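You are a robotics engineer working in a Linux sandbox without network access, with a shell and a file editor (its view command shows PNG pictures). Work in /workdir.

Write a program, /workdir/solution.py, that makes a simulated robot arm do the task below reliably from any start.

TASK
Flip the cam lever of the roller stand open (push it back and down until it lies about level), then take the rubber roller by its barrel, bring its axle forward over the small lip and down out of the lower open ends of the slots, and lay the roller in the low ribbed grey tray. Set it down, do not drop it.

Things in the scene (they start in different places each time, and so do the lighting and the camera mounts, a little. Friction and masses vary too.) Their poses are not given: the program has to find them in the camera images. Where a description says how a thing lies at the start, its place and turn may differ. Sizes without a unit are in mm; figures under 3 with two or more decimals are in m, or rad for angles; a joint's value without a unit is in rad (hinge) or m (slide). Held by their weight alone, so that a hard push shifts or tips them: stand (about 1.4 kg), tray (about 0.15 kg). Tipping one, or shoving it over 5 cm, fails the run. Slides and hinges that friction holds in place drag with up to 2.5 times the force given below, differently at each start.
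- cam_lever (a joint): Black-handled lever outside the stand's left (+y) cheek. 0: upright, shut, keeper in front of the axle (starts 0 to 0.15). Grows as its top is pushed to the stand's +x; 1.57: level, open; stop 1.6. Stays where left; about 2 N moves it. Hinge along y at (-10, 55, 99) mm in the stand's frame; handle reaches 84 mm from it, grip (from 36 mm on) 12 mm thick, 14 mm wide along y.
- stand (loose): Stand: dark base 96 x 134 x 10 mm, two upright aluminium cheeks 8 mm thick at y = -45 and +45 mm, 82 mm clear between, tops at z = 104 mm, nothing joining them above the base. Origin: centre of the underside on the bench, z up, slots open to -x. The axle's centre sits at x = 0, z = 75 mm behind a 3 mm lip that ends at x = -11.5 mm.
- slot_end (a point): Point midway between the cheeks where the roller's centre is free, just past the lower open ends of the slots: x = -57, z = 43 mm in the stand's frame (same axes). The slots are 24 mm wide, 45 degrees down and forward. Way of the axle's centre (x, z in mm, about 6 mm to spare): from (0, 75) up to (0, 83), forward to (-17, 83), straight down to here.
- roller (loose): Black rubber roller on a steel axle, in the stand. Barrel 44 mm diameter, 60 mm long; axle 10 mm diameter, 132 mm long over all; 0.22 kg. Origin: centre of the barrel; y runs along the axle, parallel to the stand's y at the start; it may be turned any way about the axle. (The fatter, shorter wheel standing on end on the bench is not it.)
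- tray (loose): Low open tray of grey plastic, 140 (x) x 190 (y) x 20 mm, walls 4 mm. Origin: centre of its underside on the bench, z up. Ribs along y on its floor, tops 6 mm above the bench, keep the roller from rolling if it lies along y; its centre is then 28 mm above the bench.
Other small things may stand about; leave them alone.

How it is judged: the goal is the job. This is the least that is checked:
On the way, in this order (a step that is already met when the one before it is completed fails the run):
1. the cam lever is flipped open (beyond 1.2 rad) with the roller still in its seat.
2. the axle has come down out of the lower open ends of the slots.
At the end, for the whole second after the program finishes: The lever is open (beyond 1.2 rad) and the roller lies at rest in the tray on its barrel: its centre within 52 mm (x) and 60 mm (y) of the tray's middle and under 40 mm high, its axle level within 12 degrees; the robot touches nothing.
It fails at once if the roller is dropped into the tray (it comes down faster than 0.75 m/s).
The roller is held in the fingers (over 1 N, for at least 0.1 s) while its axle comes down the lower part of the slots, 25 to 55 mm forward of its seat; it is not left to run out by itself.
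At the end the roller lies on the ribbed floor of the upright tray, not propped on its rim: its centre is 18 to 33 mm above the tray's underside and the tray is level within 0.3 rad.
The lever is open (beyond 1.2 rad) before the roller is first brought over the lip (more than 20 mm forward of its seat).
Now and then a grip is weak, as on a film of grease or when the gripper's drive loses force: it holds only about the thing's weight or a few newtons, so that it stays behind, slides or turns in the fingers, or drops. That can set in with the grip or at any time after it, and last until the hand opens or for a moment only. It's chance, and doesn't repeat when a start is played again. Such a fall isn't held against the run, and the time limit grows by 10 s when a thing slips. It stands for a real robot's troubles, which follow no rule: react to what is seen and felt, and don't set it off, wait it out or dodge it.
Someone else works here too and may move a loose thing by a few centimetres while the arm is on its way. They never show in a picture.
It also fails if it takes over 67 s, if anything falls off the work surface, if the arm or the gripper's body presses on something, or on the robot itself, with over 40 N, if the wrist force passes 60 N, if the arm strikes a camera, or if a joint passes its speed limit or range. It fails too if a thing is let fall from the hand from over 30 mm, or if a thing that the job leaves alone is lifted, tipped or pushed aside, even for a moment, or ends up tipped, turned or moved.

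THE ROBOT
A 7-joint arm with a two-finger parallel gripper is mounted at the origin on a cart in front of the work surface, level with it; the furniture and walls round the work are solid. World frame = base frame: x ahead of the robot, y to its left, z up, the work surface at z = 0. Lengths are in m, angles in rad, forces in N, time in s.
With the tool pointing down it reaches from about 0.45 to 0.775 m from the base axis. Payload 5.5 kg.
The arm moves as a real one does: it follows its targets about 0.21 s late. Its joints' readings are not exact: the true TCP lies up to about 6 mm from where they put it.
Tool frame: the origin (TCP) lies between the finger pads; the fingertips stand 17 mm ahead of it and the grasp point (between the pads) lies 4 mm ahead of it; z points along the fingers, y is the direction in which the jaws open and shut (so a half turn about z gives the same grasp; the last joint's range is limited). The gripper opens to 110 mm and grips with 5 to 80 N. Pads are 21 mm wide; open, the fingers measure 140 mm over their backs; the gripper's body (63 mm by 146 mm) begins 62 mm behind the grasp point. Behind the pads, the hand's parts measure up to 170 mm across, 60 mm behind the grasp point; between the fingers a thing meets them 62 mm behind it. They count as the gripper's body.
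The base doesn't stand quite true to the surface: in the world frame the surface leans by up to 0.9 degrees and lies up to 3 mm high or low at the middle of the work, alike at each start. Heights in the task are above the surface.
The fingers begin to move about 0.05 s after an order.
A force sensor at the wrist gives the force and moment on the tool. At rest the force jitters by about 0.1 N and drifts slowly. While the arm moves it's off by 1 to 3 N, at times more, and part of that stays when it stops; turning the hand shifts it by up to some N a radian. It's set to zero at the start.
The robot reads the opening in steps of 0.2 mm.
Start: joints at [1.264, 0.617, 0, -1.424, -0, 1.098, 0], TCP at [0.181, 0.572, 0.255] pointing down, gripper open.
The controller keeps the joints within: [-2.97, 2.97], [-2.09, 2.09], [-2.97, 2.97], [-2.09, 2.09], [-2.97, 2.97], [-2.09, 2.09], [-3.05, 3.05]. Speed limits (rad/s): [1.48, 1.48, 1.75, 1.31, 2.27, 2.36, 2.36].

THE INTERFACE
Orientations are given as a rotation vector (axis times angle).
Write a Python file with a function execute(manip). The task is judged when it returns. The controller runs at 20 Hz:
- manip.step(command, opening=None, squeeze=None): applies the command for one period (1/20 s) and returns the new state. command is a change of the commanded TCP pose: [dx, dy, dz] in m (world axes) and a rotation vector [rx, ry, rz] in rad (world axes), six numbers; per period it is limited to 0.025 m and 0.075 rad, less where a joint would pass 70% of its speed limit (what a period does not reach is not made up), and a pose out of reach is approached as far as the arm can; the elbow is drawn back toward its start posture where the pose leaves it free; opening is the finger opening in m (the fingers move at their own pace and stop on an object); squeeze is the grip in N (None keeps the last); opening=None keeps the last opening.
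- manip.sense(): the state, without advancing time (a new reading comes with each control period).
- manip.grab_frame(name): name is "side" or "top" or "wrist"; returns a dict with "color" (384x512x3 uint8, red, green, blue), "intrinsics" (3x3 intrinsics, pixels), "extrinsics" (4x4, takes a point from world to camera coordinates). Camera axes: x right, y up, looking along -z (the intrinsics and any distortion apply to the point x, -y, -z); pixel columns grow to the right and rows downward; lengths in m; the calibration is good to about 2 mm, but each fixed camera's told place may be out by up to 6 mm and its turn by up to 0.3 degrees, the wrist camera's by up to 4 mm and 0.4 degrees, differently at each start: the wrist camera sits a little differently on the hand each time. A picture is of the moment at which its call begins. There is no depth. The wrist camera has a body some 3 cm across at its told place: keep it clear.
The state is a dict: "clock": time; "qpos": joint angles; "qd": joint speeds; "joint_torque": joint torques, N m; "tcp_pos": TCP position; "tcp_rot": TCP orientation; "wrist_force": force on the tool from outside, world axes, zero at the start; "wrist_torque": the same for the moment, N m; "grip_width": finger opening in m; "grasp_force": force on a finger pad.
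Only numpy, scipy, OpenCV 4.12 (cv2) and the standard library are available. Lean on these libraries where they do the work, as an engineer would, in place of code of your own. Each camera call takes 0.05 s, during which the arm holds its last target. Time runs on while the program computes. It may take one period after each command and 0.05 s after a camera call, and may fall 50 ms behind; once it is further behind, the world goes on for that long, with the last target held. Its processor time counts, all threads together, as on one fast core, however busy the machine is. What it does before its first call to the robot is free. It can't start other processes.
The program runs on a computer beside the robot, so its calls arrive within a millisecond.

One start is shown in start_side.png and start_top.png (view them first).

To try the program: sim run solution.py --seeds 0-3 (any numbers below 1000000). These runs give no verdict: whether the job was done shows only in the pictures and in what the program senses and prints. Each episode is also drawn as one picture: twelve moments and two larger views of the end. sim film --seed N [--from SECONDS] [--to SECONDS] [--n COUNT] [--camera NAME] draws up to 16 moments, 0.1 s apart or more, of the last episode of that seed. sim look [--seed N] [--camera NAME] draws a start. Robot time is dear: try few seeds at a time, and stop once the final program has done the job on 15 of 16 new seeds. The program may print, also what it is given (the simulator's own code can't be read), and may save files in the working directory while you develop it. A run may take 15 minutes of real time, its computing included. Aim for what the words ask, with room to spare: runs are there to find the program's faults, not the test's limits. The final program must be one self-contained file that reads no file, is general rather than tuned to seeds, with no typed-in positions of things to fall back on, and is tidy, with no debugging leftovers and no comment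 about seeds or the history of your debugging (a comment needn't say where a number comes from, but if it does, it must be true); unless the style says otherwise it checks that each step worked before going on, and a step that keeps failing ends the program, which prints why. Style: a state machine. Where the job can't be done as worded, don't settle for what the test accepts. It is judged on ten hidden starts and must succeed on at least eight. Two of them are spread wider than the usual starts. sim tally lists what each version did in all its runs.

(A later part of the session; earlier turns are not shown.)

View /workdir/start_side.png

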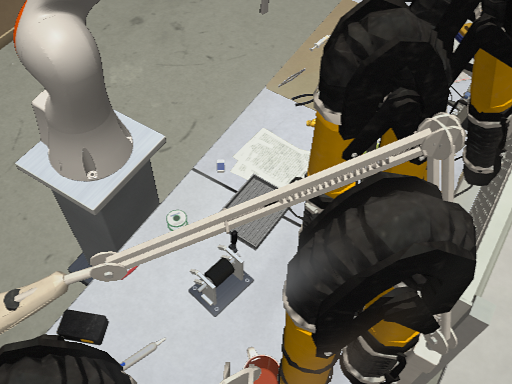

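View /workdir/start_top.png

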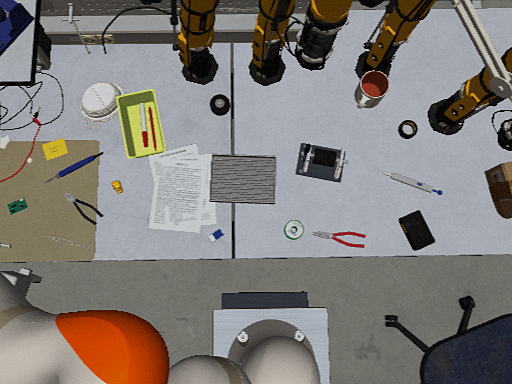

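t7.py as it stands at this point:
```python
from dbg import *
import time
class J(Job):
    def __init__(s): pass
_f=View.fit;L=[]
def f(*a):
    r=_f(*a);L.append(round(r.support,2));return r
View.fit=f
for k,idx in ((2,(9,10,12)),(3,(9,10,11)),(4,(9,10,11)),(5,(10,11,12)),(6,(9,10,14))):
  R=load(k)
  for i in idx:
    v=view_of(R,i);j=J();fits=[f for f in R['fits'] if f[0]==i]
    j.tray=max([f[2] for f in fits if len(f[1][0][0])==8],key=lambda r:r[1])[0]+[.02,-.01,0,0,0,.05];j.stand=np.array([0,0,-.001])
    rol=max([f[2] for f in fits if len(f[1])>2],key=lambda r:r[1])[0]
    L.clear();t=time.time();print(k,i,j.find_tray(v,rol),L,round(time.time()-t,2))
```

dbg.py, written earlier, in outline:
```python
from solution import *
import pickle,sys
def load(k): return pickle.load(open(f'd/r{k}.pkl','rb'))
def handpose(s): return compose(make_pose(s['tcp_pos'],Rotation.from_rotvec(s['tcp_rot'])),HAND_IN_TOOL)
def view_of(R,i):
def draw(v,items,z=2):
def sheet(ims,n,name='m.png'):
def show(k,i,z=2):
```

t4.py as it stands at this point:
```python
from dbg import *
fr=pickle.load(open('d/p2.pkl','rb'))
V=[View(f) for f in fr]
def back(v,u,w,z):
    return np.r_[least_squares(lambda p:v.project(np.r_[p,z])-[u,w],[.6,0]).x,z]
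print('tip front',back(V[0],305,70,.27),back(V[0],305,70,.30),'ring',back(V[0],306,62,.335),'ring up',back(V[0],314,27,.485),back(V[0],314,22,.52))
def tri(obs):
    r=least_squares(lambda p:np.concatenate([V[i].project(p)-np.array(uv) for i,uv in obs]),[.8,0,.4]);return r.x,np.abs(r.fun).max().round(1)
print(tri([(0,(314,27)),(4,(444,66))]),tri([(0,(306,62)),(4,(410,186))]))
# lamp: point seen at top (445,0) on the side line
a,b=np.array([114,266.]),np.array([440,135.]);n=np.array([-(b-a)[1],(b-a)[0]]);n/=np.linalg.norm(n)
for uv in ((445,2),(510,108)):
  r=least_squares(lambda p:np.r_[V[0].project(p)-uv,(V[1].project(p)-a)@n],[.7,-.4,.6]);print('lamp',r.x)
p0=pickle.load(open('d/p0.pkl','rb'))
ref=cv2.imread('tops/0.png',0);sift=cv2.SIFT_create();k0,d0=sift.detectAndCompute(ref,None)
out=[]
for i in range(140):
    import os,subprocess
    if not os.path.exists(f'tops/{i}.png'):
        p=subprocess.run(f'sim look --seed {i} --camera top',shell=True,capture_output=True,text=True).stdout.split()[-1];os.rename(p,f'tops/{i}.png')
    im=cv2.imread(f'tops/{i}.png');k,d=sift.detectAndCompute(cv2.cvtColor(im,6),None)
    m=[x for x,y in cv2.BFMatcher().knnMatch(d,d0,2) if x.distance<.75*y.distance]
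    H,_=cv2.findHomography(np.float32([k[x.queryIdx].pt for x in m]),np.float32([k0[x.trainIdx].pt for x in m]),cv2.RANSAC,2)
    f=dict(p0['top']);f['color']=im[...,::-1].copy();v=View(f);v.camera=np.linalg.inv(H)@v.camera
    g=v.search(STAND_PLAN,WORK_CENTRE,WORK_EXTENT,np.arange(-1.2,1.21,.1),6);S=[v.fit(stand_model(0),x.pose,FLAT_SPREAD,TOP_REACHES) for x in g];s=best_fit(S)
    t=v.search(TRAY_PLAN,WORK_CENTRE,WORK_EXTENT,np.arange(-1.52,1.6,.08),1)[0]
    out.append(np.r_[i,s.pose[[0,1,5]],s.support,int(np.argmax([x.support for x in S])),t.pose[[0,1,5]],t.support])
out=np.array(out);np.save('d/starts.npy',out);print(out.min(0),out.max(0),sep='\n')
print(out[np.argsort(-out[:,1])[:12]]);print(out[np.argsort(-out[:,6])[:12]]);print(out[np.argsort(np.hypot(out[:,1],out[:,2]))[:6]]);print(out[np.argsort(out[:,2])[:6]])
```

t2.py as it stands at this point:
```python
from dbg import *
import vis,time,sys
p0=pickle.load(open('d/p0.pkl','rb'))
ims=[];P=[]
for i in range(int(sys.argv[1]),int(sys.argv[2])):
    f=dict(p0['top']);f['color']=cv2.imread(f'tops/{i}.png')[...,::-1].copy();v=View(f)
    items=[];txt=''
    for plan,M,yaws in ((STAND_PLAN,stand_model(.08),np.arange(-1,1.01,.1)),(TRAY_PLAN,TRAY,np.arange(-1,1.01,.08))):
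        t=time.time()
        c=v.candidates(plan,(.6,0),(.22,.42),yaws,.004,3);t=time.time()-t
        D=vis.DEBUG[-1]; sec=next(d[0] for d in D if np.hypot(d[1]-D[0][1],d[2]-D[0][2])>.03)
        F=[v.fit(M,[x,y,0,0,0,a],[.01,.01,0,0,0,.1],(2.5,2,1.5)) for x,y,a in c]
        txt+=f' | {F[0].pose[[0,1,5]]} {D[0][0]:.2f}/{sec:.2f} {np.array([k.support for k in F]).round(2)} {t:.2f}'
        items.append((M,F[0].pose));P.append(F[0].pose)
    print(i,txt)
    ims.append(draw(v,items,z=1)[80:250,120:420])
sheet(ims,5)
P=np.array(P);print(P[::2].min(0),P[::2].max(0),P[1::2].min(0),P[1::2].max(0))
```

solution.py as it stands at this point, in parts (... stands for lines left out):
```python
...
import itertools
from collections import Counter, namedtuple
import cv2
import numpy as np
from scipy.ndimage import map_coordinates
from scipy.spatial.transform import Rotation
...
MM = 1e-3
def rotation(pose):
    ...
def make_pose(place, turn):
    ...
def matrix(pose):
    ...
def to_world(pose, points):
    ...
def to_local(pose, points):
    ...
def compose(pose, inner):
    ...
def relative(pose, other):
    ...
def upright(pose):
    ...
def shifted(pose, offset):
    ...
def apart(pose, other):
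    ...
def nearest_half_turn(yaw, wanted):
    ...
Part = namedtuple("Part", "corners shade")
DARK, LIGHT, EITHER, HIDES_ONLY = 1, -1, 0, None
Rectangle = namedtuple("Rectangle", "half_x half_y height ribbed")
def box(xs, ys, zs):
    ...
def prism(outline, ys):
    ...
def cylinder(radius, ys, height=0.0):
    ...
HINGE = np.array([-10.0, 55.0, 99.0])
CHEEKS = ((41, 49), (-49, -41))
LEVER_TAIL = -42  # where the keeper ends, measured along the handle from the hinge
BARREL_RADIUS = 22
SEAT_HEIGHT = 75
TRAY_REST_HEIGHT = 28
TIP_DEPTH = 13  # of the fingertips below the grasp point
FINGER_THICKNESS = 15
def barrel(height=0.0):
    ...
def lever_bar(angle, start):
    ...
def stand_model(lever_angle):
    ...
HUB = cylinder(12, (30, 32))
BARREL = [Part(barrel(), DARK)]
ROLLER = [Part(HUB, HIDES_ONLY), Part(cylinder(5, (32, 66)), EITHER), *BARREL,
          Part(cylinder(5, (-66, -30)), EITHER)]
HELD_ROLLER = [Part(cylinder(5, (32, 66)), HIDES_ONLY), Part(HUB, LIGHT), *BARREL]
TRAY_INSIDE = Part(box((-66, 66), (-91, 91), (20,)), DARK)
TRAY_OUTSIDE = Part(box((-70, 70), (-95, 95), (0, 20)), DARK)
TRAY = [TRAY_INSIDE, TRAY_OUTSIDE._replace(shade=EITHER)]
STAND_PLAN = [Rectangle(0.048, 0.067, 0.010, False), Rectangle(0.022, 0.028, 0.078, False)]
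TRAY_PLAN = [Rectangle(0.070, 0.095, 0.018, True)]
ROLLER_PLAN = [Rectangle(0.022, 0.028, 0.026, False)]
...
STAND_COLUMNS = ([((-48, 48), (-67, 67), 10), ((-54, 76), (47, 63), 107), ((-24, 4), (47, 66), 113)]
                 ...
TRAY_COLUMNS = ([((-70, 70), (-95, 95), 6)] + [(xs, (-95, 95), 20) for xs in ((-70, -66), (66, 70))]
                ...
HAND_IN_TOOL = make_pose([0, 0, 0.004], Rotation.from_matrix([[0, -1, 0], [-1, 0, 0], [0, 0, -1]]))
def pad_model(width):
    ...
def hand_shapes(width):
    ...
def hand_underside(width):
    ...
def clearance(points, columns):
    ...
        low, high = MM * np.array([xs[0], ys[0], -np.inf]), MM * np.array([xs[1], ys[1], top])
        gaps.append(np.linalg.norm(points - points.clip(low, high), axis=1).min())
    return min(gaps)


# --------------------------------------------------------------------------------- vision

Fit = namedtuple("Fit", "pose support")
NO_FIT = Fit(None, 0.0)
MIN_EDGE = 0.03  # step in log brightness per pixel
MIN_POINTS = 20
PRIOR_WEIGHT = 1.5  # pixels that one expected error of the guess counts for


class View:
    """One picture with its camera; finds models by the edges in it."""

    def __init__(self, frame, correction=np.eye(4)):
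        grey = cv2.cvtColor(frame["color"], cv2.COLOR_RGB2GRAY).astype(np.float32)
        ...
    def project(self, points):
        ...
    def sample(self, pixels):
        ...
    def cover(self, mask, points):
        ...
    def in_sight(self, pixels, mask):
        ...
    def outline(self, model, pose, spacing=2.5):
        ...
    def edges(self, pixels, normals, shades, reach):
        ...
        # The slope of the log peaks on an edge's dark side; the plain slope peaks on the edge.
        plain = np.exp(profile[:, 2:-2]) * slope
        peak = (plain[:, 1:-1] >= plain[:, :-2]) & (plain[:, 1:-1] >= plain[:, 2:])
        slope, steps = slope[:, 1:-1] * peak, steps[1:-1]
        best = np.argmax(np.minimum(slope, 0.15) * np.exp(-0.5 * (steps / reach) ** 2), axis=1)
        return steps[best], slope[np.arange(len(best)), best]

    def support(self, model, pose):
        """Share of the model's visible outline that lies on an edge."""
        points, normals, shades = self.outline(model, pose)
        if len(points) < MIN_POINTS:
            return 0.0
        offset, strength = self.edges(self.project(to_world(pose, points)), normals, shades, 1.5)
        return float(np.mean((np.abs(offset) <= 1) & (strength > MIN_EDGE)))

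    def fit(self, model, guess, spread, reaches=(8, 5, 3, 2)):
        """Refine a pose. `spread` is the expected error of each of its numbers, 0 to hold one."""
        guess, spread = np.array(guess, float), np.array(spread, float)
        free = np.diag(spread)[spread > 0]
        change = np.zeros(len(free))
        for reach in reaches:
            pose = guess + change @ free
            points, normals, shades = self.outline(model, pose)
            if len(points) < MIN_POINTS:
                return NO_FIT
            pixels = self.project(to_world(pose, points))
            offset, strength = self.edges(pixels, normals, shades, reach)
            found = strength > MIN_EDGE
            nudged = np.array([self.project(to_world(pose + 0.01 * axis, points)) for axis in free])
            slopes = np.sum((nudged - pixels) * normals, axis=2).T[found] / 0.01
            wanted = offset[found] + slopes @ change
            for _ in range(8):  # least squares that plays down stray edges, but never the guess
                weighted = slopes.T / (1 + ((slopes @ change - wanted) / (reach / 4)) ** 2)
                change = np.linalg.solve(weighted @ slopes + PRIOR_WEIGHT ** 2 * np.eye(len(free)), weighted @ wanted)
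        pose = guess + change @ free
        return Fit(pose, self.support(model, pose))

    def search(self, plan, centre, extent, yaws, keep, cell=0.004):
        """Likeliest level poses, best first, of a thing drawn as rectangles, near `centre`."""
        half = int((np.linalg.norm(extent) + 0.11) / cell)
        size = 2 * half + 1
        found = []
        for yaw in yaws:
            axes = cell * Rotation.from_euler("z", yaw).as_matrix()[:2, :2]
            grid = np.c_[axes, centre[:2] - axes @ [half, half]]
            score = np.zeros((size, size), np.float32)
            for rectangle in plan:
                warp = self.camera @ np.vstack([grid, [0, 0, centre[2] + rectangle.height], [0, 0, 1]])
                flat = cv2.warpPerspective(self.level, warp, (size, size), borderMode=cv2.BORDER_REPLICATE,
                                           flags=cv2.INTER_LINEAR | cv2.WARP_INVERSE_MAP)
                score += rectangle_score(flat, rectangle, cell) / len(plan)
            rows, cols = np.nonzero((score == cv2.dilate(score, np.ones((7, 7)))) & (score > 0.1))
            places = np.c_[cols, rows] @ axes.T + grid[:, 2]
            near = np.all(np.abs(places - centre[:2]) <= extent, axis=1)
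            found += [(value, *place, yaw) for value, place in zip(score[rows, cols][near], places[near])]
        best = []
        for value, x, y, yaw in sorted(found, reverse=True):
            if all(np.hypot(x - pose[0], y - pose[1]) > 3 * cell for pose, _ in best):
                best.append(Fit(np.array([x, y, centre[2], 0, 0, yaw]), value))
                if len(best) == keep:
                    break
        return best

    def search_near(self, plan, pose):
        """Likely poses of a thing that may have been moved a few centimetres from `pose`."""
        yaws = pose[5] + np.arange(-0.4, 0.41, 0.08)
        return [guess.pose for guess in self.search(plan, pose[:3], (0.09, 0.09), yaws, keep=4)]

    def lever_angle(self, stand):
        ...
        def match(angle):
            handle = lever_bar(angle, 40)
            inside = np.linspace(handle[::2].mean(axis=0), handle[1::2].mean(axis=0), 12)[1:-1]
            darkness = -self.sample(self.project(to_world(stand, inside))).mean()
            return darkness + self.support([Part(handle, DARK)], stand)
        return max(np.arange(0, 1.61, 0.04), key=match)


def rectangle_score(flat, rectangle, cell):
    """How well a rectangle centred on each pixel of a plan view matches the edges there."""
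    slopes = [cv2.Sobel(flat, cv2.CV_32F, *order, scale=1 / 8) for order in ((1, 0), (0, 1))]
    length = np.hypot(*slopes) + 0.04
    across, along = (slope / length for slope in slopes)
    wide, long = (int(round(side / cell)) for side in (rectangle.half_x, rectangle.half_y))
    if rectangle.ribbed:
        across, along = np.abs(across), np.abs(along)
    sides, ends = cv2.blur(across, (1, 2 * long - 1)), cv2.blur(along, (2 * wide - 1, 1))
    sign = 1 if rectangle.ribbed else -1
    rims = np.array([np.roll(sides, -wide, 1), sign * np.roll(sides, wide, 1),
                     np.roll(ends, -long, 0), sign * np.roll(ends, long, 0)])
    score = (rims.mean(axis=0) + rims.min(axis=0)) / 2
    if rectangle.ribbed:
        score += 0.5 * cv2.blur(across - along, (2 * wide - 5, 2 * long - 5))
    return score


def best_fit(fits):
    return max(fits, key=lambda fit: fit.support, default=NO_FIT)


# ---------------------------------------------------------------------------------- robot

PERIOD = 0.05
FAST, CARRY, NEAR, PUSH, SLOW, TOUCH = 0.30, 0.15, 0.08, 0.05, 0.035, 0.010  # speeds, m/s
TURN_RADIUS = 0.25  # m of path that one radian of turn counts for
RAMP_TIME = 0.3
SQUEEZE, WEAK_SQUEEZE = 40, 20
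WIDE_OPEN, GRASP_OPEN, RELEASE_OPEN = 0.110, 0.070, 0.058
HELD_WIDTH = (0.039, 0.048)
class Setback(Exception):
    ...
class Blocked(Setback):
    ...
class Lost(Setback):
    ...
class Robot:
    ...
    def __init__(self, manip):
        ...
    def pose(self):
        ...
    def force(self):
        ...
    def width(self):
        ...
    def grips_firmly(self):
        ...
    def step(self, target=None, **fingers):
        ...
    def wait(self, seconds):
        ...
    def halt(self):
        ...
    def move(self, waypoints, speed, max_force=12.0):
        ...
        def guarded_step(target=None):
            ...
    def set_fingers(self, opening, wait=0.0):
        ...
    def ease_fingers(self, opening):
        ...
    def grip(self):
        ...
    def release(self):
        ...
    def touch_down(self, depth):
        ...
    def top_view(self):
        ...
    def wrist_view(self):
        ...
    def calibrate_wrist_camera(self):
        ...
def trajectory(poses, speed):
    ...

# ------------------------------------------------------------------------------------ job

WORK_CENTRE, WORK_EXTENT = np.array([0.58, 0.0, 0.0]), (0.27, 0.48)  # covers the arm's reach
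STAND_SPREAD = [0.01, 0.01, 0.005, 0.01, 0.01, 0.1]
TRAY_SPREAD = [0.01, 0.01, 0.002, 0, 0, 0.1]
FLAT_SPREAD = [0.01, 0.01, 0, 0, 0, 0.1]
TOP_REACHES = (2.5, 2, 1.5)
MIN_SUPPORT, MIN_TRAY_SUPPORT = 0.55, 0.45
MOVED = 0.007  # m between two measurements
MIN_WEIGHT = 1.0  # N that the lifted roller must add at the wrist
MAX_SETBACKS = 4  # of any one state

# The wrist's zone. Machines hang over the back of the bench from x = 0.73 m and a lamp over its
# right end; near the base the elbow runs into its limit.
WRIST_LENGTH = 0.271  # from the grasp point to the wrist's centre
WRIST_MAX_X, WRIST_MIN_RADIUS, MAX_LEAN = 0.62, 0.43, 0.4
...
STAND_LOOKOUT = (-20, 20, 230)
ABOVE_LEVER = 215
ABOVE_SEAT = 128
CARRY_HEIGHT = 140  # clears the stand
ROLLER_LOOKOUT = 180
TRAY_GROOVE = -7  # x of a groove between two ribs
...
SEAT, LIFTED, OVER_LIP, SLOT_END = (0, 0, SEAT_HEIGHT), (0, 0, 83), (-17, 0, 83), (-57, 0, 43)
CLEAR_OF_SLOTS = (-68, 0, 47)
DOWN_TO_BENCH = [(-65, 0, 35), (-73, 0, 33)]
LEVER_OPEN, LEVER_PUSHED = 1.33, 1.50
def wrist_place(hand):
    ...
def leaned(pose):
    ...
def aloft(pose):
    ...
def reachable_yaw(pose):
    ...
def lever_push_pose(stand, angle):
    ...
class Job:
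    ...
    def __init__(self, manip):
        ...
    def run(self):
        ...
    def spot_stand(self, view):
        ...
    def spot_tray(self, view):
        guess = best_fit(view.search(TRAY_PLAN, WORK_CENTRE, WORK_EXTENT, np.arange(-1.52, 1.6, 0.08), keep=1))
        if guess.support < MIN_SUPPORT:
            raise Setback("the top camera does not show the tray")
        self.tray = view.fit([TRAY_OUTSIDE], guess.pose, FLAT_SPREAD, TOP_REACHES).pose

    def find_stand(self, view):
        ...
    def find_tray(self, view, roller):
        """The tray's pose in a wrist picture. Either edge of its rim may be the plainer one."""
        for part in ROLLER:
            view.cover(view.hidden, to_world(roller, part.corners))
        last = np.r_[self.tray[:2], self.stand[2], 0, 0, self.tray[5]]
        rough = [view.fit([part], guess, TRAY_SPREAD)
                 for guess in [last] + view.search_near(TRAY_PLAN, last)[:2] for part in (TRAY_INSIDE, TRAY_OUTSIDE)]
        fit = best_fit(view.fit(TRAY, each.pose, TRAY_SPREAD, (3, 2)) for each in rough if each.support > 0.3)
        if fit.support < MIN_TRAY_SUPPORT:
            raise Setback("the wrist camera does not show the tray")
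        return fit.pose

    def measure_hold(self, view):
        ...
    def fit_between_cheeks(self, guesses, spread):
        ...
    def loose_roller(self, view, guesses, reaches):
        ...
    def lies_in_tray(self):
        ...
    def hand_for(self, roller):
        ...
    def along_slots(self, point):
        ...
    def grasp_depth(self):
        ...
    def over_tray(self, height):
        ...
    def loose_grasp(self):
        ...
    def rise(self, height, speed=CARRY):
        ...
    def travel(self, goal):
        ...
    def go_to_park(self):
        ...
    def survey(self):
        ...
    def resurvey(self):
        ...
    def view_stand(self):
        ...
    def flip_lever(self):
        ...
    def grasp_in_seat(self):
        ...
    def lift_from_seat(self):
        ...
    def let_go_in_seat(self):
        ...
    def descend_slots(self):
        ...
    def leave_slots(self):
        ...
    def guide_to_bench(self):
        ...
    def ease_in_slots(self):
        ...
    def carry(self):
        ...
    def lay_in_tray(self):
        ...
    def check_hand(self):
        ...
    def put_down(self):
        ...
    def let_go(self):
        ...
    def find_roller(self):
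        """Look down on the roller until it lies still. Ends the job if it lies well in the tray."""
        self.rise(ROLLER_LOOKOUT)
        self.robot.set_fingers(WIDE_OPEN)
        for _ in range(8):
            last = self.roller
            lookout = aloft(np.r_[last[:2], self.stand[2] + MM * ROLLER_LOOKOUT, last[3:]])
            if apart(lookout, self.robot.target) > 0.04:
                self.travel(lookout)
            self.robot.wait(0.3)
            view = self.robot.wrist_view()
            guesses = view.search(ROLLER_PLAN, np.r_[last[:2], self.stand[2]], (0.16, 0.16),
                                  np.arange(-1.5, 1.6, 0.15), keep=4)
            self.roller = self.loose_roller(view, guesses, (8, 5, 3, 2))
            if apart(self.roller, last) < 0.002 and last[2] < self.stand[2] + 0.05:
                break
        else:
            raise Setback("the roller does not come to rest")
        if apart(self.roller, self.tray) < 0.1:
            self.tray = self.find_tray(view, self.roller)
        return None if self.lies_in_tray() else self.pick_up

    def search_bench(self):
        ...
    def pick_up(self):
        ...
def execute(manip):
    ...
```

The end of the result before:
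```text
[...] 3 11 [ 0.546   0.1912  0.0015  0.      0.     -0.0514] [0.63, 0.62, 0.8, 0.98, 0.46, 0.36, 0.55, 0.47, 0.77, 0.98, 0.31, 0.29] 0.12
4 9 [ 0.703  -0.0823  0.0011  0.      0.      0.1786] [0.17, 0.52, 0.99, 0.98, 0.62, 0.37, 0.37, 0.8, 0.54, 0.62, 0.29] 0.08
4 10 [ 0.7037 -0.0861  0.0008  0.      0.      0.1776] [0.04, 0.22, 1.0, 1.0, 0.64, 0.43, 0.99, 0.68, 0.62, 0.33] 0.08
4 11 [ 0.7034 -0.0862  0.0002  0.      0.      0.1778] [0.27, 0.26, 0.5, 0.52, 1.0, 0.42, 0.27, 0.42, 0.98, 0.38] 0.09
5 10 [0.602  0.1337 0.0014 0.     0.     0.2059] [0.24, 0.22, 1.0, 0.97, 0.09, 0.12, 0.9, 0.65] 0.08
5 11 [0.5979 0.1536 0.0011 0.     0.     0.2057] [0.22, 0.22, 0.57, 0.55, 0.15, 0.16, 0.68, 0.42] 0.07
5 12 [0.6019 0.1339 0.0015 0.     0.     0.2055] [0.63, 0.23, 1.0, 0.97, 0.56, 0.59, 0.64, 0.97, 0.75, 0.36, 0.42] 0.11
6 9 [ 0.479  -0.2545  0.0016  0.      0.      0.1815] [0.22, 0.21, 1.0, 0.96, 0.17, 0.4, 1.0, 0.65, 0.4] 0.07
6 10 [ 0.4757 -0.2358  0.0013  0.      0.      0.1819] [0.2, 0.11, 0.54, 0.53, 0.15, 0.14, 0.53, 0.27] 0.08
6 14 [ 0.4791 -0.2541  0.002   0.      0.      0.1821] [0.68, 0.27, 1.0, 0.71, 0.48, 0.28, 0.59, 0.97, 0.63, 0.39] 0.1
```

```bash
cd /workdir; python3 - <<'E'
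s=open('solution.py').read()
def rep(a,b):
    global s
    assert s.count(a)==1,(s.count(a),a)
    s=s.replace(a,b)
def between(a,b,new):
    global s
    i=s.index(a);j=s.index(b,i);s=s[:i]+new+s[j:]
rep('''                flat = cv2.warpPerspective(self.level, warp, (size, size), borderMode=cv2.BORDER_REPLICATE,
                                           flags=cv2.INTER_LINEAR | cv2.WARP_INVERSE_MAP)
                score += rectangle_score(flat, rectangle, cell) / len(plan)
''','''                flat = cv2.warpPerspective(layers, warp, (size, size), flags=cv2.INTER_LINEAR | cv2.WARP_INVERSE_MAP)
                score += rectangle_score(*cv2.split(flat), rectangle, cell) / len(plan)
''')
rep('''        size = 2 * half + 1
''','''        size = 2 * half + 1
        layers = cv2.merge([self.level, np.float32(self.hidden == 0)])
''')
rep("(score > 0.1)","(score > UNSEEN_SCORE + 0.02)")
between("def rectangle_score","def best_fit",'''def rectangle_score(flat, seen, rectangle, cell):
    """How well a rectangle centred on each pixel of a plan view matches the edges there."""
    seen = cv2.erode(np.float32(seen > 0.99), np.ones((3, 3)))
    slopes = [cv2.Sobel(flat, cv2.CV_32F, *order, scale=1 / 8) for order in ((1, 0), (0, 1))]
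    length = cv2.magnitude(*slopes) + 0.04
    across, along = (seen * slope / length for slope in slopes)
    wide, long = (int(round(side / cell)) for side in (rectangle.half_x, rectangle.half_y))
    rims = []
    for slope, window, shift, axis in ((across, (1, 2 * long - 1), wide, 1), (along, (2 * wide - 1, 1), long, 0)):
        total, share = cv2.blur(np.abs(slope) if rectangle.ribbed else slope, window), cv2.blur(seen, window)
        for side in (1, -1):
            outward = total if rectangle.ribbed else side * total
            rims.append(np.roll((outward + 0.05 * UNSEEN_SCORE) / (share + 0.05), -side * shift, axis))
    score = (np.mean(rims, axis=0) + np.min(rims, axis=0)) / 2
    if rectangle.ribbed:
        score += 0.5 * cv2.blur(np.abs(across) - np.abs(along), (2 * wide - 5, 2 * long - 5))
    return score


''')
rep("MIN_POINTS = 20\n","MIN_POINTS = 20\nUNSEEN_SCORE = 0.25  # for a side of a rectangle that is out of sight\n")
rep("for each in rough if each.support > 0.3)","for each in rough if each.support > 0.7)")
rep("view.search_near(TRAY_PLAN, last)[:2]","view.search_near(TRAY_PLAN, last)")
rep("MIN_SUPPORT, MIN_TRAY_SUPPORT = 0.55, 0.45","MIN_SUPPORT = 0.55")
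rep("fit.support < MIN_TRAY_SUPPORT","fit.pose is None")
open('solution.py','w').write(s)
E
python3 t7.py
cat > t8.py <<'E'
from dbg import *
import time
class J(Job):
    def __init__(s): s.lever=0
p0=pickle.load(open('d/p0.pkl','rb'));old=np.load('d/starts.npy');E=[];t=time.time()
for i in range(140):
    f=dict(p0['top']);f['color']=cv2.imread(f'tops/{i}.png')[...,::-1].copy();v=View(f);j=J();j.spot_stand(v);j.spot_tray(v)
    E.append(np.r_[(j.stand[:2]-j.tray[:2])-(old[i,1:3]-old[i,6:8]),j.stand[5]-old[i,3],j.tray[5]-old[i,8]])
print(np.abs(E).max(0),(time.time()-t)/140)
rng=np.random.default_rng(0)
for k in range(1,7):
  R=load(k)
  for i in (2,3,4,5):
    v=view_of(R,i);p=max([f[2] for f in R['fits'] if f[0]==i],key=lambda r:r[1])[0];e=[]
    for n in range(6):
      j=J();j.lever=.08 if i<4 else 1.5;j.stand=p+rng.uniform(-1,1,6)*[.05,.05,.002,0,0,.2]
      try:e.append(round(np.linalg.norm(j.find_stand(v)[:3]-p[:3])*1e3,1))
      except Setback:e.append(-1)
    print(k,i,np.array(e))
E
python3 t8.py
```

```text
2 9 [ 0.5439 -0.211   0.0011  0.      0.      0.1069] [0.24, 0.51, 0.99, 1.0, 0.57, 0.81, 0.73, 0.74, 0.69, 0.69, 0.82, 0.98, 0.67, 0.76, 0.55] 0.17
2 10 [ 0.544  -0.2113  0.001   0.      0.      0.1078] [0.24, 0.29, 1.0, 1.0, 0.76, 0.78, 0.28, 0.3, 0.62, 0.61, 0.99, 0.99, 0.77, 0.77] 0.12
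2 12 [ 0.5438 -0.211   0.0017  0.      0.      0.1073] [0.44, 0.63, 0.8, 1.0, 0.22, 0.46, 0.24, 0.43, 0.27, 0.43, 0.76, 0.94] 0.12
3 9 [ 0.5464  0.1951  0.0011  0.      0.     -0.0507] [0.24, 0.29, 0.97, 0.96, 0.2, 0.17, 0.16, 0.4, 0.11, 0.15, 0.8, 0.74] 0.13
3 10 [ 0.5481  0.2229  0.001   0.      0.     -0.0516] [0.24, 0.57, 0.96, 1.0, 0.87, 0.86, 0.63, 0.71, 0.47, 0.31, 0.83, 0.69, 0.87, 0.62, 0.39] 0.12
3 11 [ 0.546   0.1912  0.0015  0.      0.     -0.0514] [0.63, 0.62, 0.8, 0.98, 0.46, 0.36, 0.35, 0.25, 0.15, 0.18, 0.77, 0.98] 0.13
4 9 [ 0.703  -0.0823  0.0011  0.      0.      0.1786] [0.17, 0.52, 0.99, 0.98, 0.33, 0.37, 0.35, 0.41, 0.32, 0.62, 0.8, 0.54] 0.12
4 10 [ 0.7037 -0.0861  0.0008  0.      0.      0.1776] [0.04, 0.22, 1.0, 1.0, 0.34, 0.46, 0.63, 0.67, 0.27, 0.34, 0.99, 0.68] 0.1
4 11 [ 0.7034 -0.0862  0.0002  0.      0.      0.1777] [0.27, 0.26, 1.0, 0.99, 0.5, 0.52, 0.74, 0.3, 0.88, 0.35, 0.98, 0.84, 0.77, 0.86] 0.15
5 10 [0.6019 0.1338 0.0014 0.     0.     0.2056] [0.24, 0.22, 1.0, 0.96, 0.09, 0.12, 0.76, 0.76, 0.37, 0.17, 0.86, 0.51, 0.77, 0.37] 0.13
5 11 [0.6022 0.1332 0.0011 0.     0.     0.2063] [0.22, 0.22, 1.0, 0.96, 0.08, 0.1, 0.3, 0.31, 0.85, 0.83, 0.98, 0.82, 0.83, 0.61] 0.12
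5 12 [0.6019 0.1339 0.0015 0.     0.     0.2055] [0.63, 0.23, 1.0, 0.97, 0.56, 0.59, 0.16, 0.16, 0.35, 0.37, 0.97, 0.75] 0.12
6 9 [ 0.479  -0.2545  0.0016  0.      0.      0.1815] [0.22, 0.21, 1.0, 0.96, 0.59, 0.58, 0.14, 0.17, 0.5, 0.46, 1.0, 0.65] 0.12
6 10 [ 0.4793 -0.2552  0.0012  0.      0.      0.1817] [0.2, 0.11, 1.0, 1.0, 0.6, 0.59, 0.53, 0.83, 0.84, 0.83, 1.0, 0.71, 0.47, 0.84, 0.41] 0.13
6 14 [ 0.4791 -0.2541  0.002   0.      0.      0.1821] [0.68, 0.27, 1.0, 0.71, 0.48, 0.28, 0.35, 0.24, 0.19, 0.25, 0.97, 0.63] 0.12
Traceback (most recent call last):
  File "/workdir/t8.py", line 7, in <module>
    f=dict(p0['top']);f['color']=cv2.imread(f'tops/{i}.png')[...,::-1].copy();v=View(f);j=J();j.spot_stand(v);j.spot_tray(v)
                                                                                              ~~~~~~~~~~~~^^^
  File "/workdir/solution.py", line 630, in spot_stand
    raise Setback("the top camera does not show the stand")
solution.Setback: the top camera does not show the stand
```

```bash
cd /workdir; python3 - <<'E'
s=open('solution.py').read()
def rep(a,b):
    global s
    assert s.count(a)==1,(s.count(a),a)
    s=s.replace(a,b)
rep('''Fit = namedtuple("Fit", "pose support")
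NO_FIT = Fit(None, 0.0)''','''Guess = namedtuple("Guess", "pose score")
Fit = namedtuple("Fit", "pose support points")  # `support` is the share of `points` that lie on an edge
NO_FIT = Fit(None, 0.0, 0)''')
rep('''    def support(self, model, pose):
        """Share of the model's visible outline that lies on an edge."""''','''    def check(self, model, pose):
        """How much of the model's visible outline lies on an edge."""''')
rep("            return 0.0\n","            return NO_FIT\n")
rep("return float(np.mean((np.abs(offset) <= 1) & (strength > MIN_EDGE)))","return Fit(pose, np.mean((np.abs(offset) <= 1) & (strength > MIN_EDGE)), len(points))")
rep('''        pose = guess + change @ free
        return Fit(pose, self.support(model, pose))''','''        return self.check(model, guess + change @ free)''')
rep("self.support([Part(handle, DARK)], stand)","self.check([Part(handle, DARK)], stand).support")
rep("best.append(Fit(np","best.append(Guess(np")
rep('''    return max(fits, key=lambda fit: fit.support, default=NO_FIT)''','''    """The fit with the most outline points on an edge, less those that are not."""
    return max(fits, key=lambda fit: fit.points * (2 * fit.support - 1), default=NO_FIT)''')
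rep('''        guess = best_fit(view.search(TRAY_PLAN, WORK_CENTRE, WORK_EXTENT, np.arange(-1.52, 1.6, 0.08), keep=1))
        if guess.support < MIN_SUPPORT:''','''        guesses = view.search(TRAY_PLAN, WORK_CENTRE, WORK_EXTENT, np.arange(-1.52, 1.6, 0.08), keep=1)
        if not guesses or guesses[0].score < MIN_SUPPORT:''')
rep("view.fit([TRAY_OUTSIDE], guess.pose,","view.fit([TRAY_OUTSIDE], guesses[0].pose,")
open('solution.py','w').write(s)
E
python3 t7.py | cut -c1-64
cat > t9.py <<'E'
from dbg import *
p0=pickle.load(open('d/p0.pkl','rb'));old=np.load('d/starts.npy')
for i in range(140):
    f=dict(p0['top']);f['color']=cv2.imread(f'tops/{i}.png')[...,::-1].copy();v=View(f)
    g=v.search(STAND_PLAN, WORK_CENTRE, WORK_EXTENT, np.arange(-1.2, 1.21, 0.1), keep=6)
    F=[v.fit(stand_model(0),x.pose,FLAT_SPREAD,TOP_REACHES) for x in g]
    if F[0].support<.7: print(i,old[i,1:4],[(x.pose[[0,1,5]],round(x.score,2),round(f.support,2)) for x,f in zip(g,F)][:3])
E
python3 t9.py
```

```text
2 9 [ 0.5439 -0.211   0.0011  0.      0.      0.1069] [np.float6
2 10 [ 0.544  -0.2113  0.001   0.      0.      0.1078] [np.float
2 12 [ 0.5438 -0.211   0.0017  0.      0.      0.1073] [np.float
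3 9 [ 0.5464  0.1951  0.0011  0.      0.     -0.0507] [np.float6
3 10 [ 0.5465  0.1914  0.0011  0.      0.     -0.0518] [np.float
3 11 [ 0.546   0.1912  0.0015  0.      0.     -0.0514] [np.float
4 9 [ 0.703  -0.0823  0.0011  0.      0.      0.1786] [np.float6
4 10 [ 0.7037 -0.0861  0.0008  0.      0.      0.1776] [np.float
4 11 [ 0.7034 -0.0862  0.0002  0.      0.      0.1777] [np.float
5 10 [0.6019 0.1338 0.0014 0.     0.     0.2056] [np.float64(0.2
5 11 [0.6022 0.1332 0.0011 0.     0.     0.2063] [np.float64(0.2
5 12 [0.6019 0.1339 0.0015 0.     0.     0.2055] [np.float64(0.6
6 9 [ 0.479  -0.2545  0.0016  0.      0.      0.1815] [np.float6
6 10 [ 0.4793 -0.2552  0.0012  0.      0.      0.1817] [np.float
6 14 [ 0.4791 -0.2541  0.002   0.      0.      0.1821] [np.float
4 [ 0.5836  0.1561 -0.3007] [(array([0.568, 0.184, 0.   ]), np.float32(0.47), np.float64(0.44)), (array([ 0.7097,  0.165 , -0.8   ]), np.float32(0.41), np.float64(0.27)), (array([ 0.6449, -0.3689,  0.7   ]), np.float32(0.37), np.float64(0.13))]
66 [ 0.6493 -0.089   0.0838] [(array([ 0.6556, -0.0728,  0.1   ]), np.float32(0.75), np.float64(0.65)), (array([0.7395, 0.0782, 1.    ]), np.float32(0.42), np.float64(0.2)), (array([ 0.6517, -0.033 ,  0.1   ]), np.float32(0.36), np.float64(0.38))]
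```

```bash
cd /workdir; python3 - <<'E'
s=open('solution.py').read()
def rep(a,b):
    global s
    assert s.count(a)==1,(s.count(a),a)
    s=s.replace(a,b)
rep("if all(np.hypot(x - pose[0], y - pose[1]) > 3 * cell for pose, _ in best):","if all(apart(pose, [x, y]) > 3 * cell or abs(pose[5] - yaw) > 0.19 for pose, _ in best):")
rep("np.arange(-1.2, 1.21, 0.1), keep=6","np.arange(-1.2, 1.21, 0.1), keep=16")
rep("yaws, keep=4)]","yaws, keep=5)]")
rep("np.arange(-1.5, 1.6, 0.15), keep=4","np.arange(-1.5, 1.6, 0.15), keep=8")
rep("keep=25","keep=80")
rep("TOP_REACHES = (2.5, 2, 1.5)","TOP_REACHES = (3, 2.5, 2, 1.5)")
open('solution.py','w').write(s)
E
python3 t8.py;python3 t7.py | cut -c1-56
```

```text
[0.0456 0.0157 0.1685 0.1568] 1.3610668199402944
1 2 [0.3 0.3 0.2 0.3 0.3 0.3]
1 3 [0.4 0.3 0.4 0.3 0.3 0.3]
1 4 [0.3 0.3 0.3 0.3 0.3 0.3]
1 5 [0.8 0.9 0.9 0.8 0.8 0.9]
2 2 [0.2 0.2 0.4 0.3 0.2 0.3]
2 3 [0.3 0.4 0.5 0.3 0.4 0.3]
2 4 [0.3 0.3 0.2 0.5 0.3 0.5]
2 5 [0.4 0.4 0.4 0.4 0.4 0.4]
3 2 [0.2 0.3 0.3 0.2 0.2 0.2]
3 3 [0.2 0.3 0.2 0.3 0.4 0.2]
3 4 [0.2 0.2 0.2 0.2 0.2 0.2]
3 5 [0.4 0.4 0.4 0.4 0.4 0.4]
4 2 [0.4 0.4 0.3 0.4 0.3 0.4]
4 3 [0.6 0.3 0.3 0.4 0.4 0.7]
4 4 [0.4 0.5 0.4 0.4 0.5 0.4]
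4 5 [0.2 0.2 0.2 0.2 0.2 0.2]
5 2 [0.4 0.4 0.4 0.3 0.4 0.3]
5 3 [0.1 0.2 0.2 0.5 0.4 0.2]
5 4 [0.3 0.3 0.3 0.3 0.2 0.3]
5 5 [0.3 0.2 0.3 0.3 0.3 0.3]
6 2 [0.3 0.3 0.4 0.3 0.4 0.4]
6 3 [0.3 0.4 0.4 0.3 0.2 0.4]
6 4 [0.4 0.3 0.4 0.4 0.4 0.4]
6 5 [0.1 0.1 0.1 0.1 0.1 0.1]
2 9 [ 0.5439 -0.211   0.0011  0.      0.      0.1069] [n
2 10 [ 0.544  -0.2113  0.001   0.      0.      0.1078] [
2 12 [ 0.5438 -0.211   0.0017  0.      0.      0.1073] [
3 9 [ 0.5464  0.1951  0.0011  0.      0.     -0.0507] [n
3 10 [ 0.5465  0.1914  0.0011  0.      0.     -0.0518] [
3 11 [ 0.546   0.1912  0.0015  0.      0.     -0.0514] [
4 9 [ 0.703  -0.0823  0.0011  0.      0.      0.1786] [n
4 10 [ 0.7037 -0.0861  0.0008  0.      0.      0.1776] [
4 11 [ 0.7034 -0.0862  0.0002  0.      0.      0.1777] [
5 10 [0.6019 0.1338 0.0014 0.     0.     0.2056] [np.flo
5 11 [0.6022 0.1332 0.0011 0.     0.     0.2063] [np.flo
5 12 [0.6019 0.1339 0.0015 0.     0.     0.2055] [np.flo
6 9 [ 0.479  -0.2545  0.0016  0.      0.      0.1815] [n
6 10 [ 0.4793 -0.2552  0.0012  0.      0.      0.1817] [
6 14 [ 0.4791 -0.2541  0.002   0.      0.      0.1821] [
```

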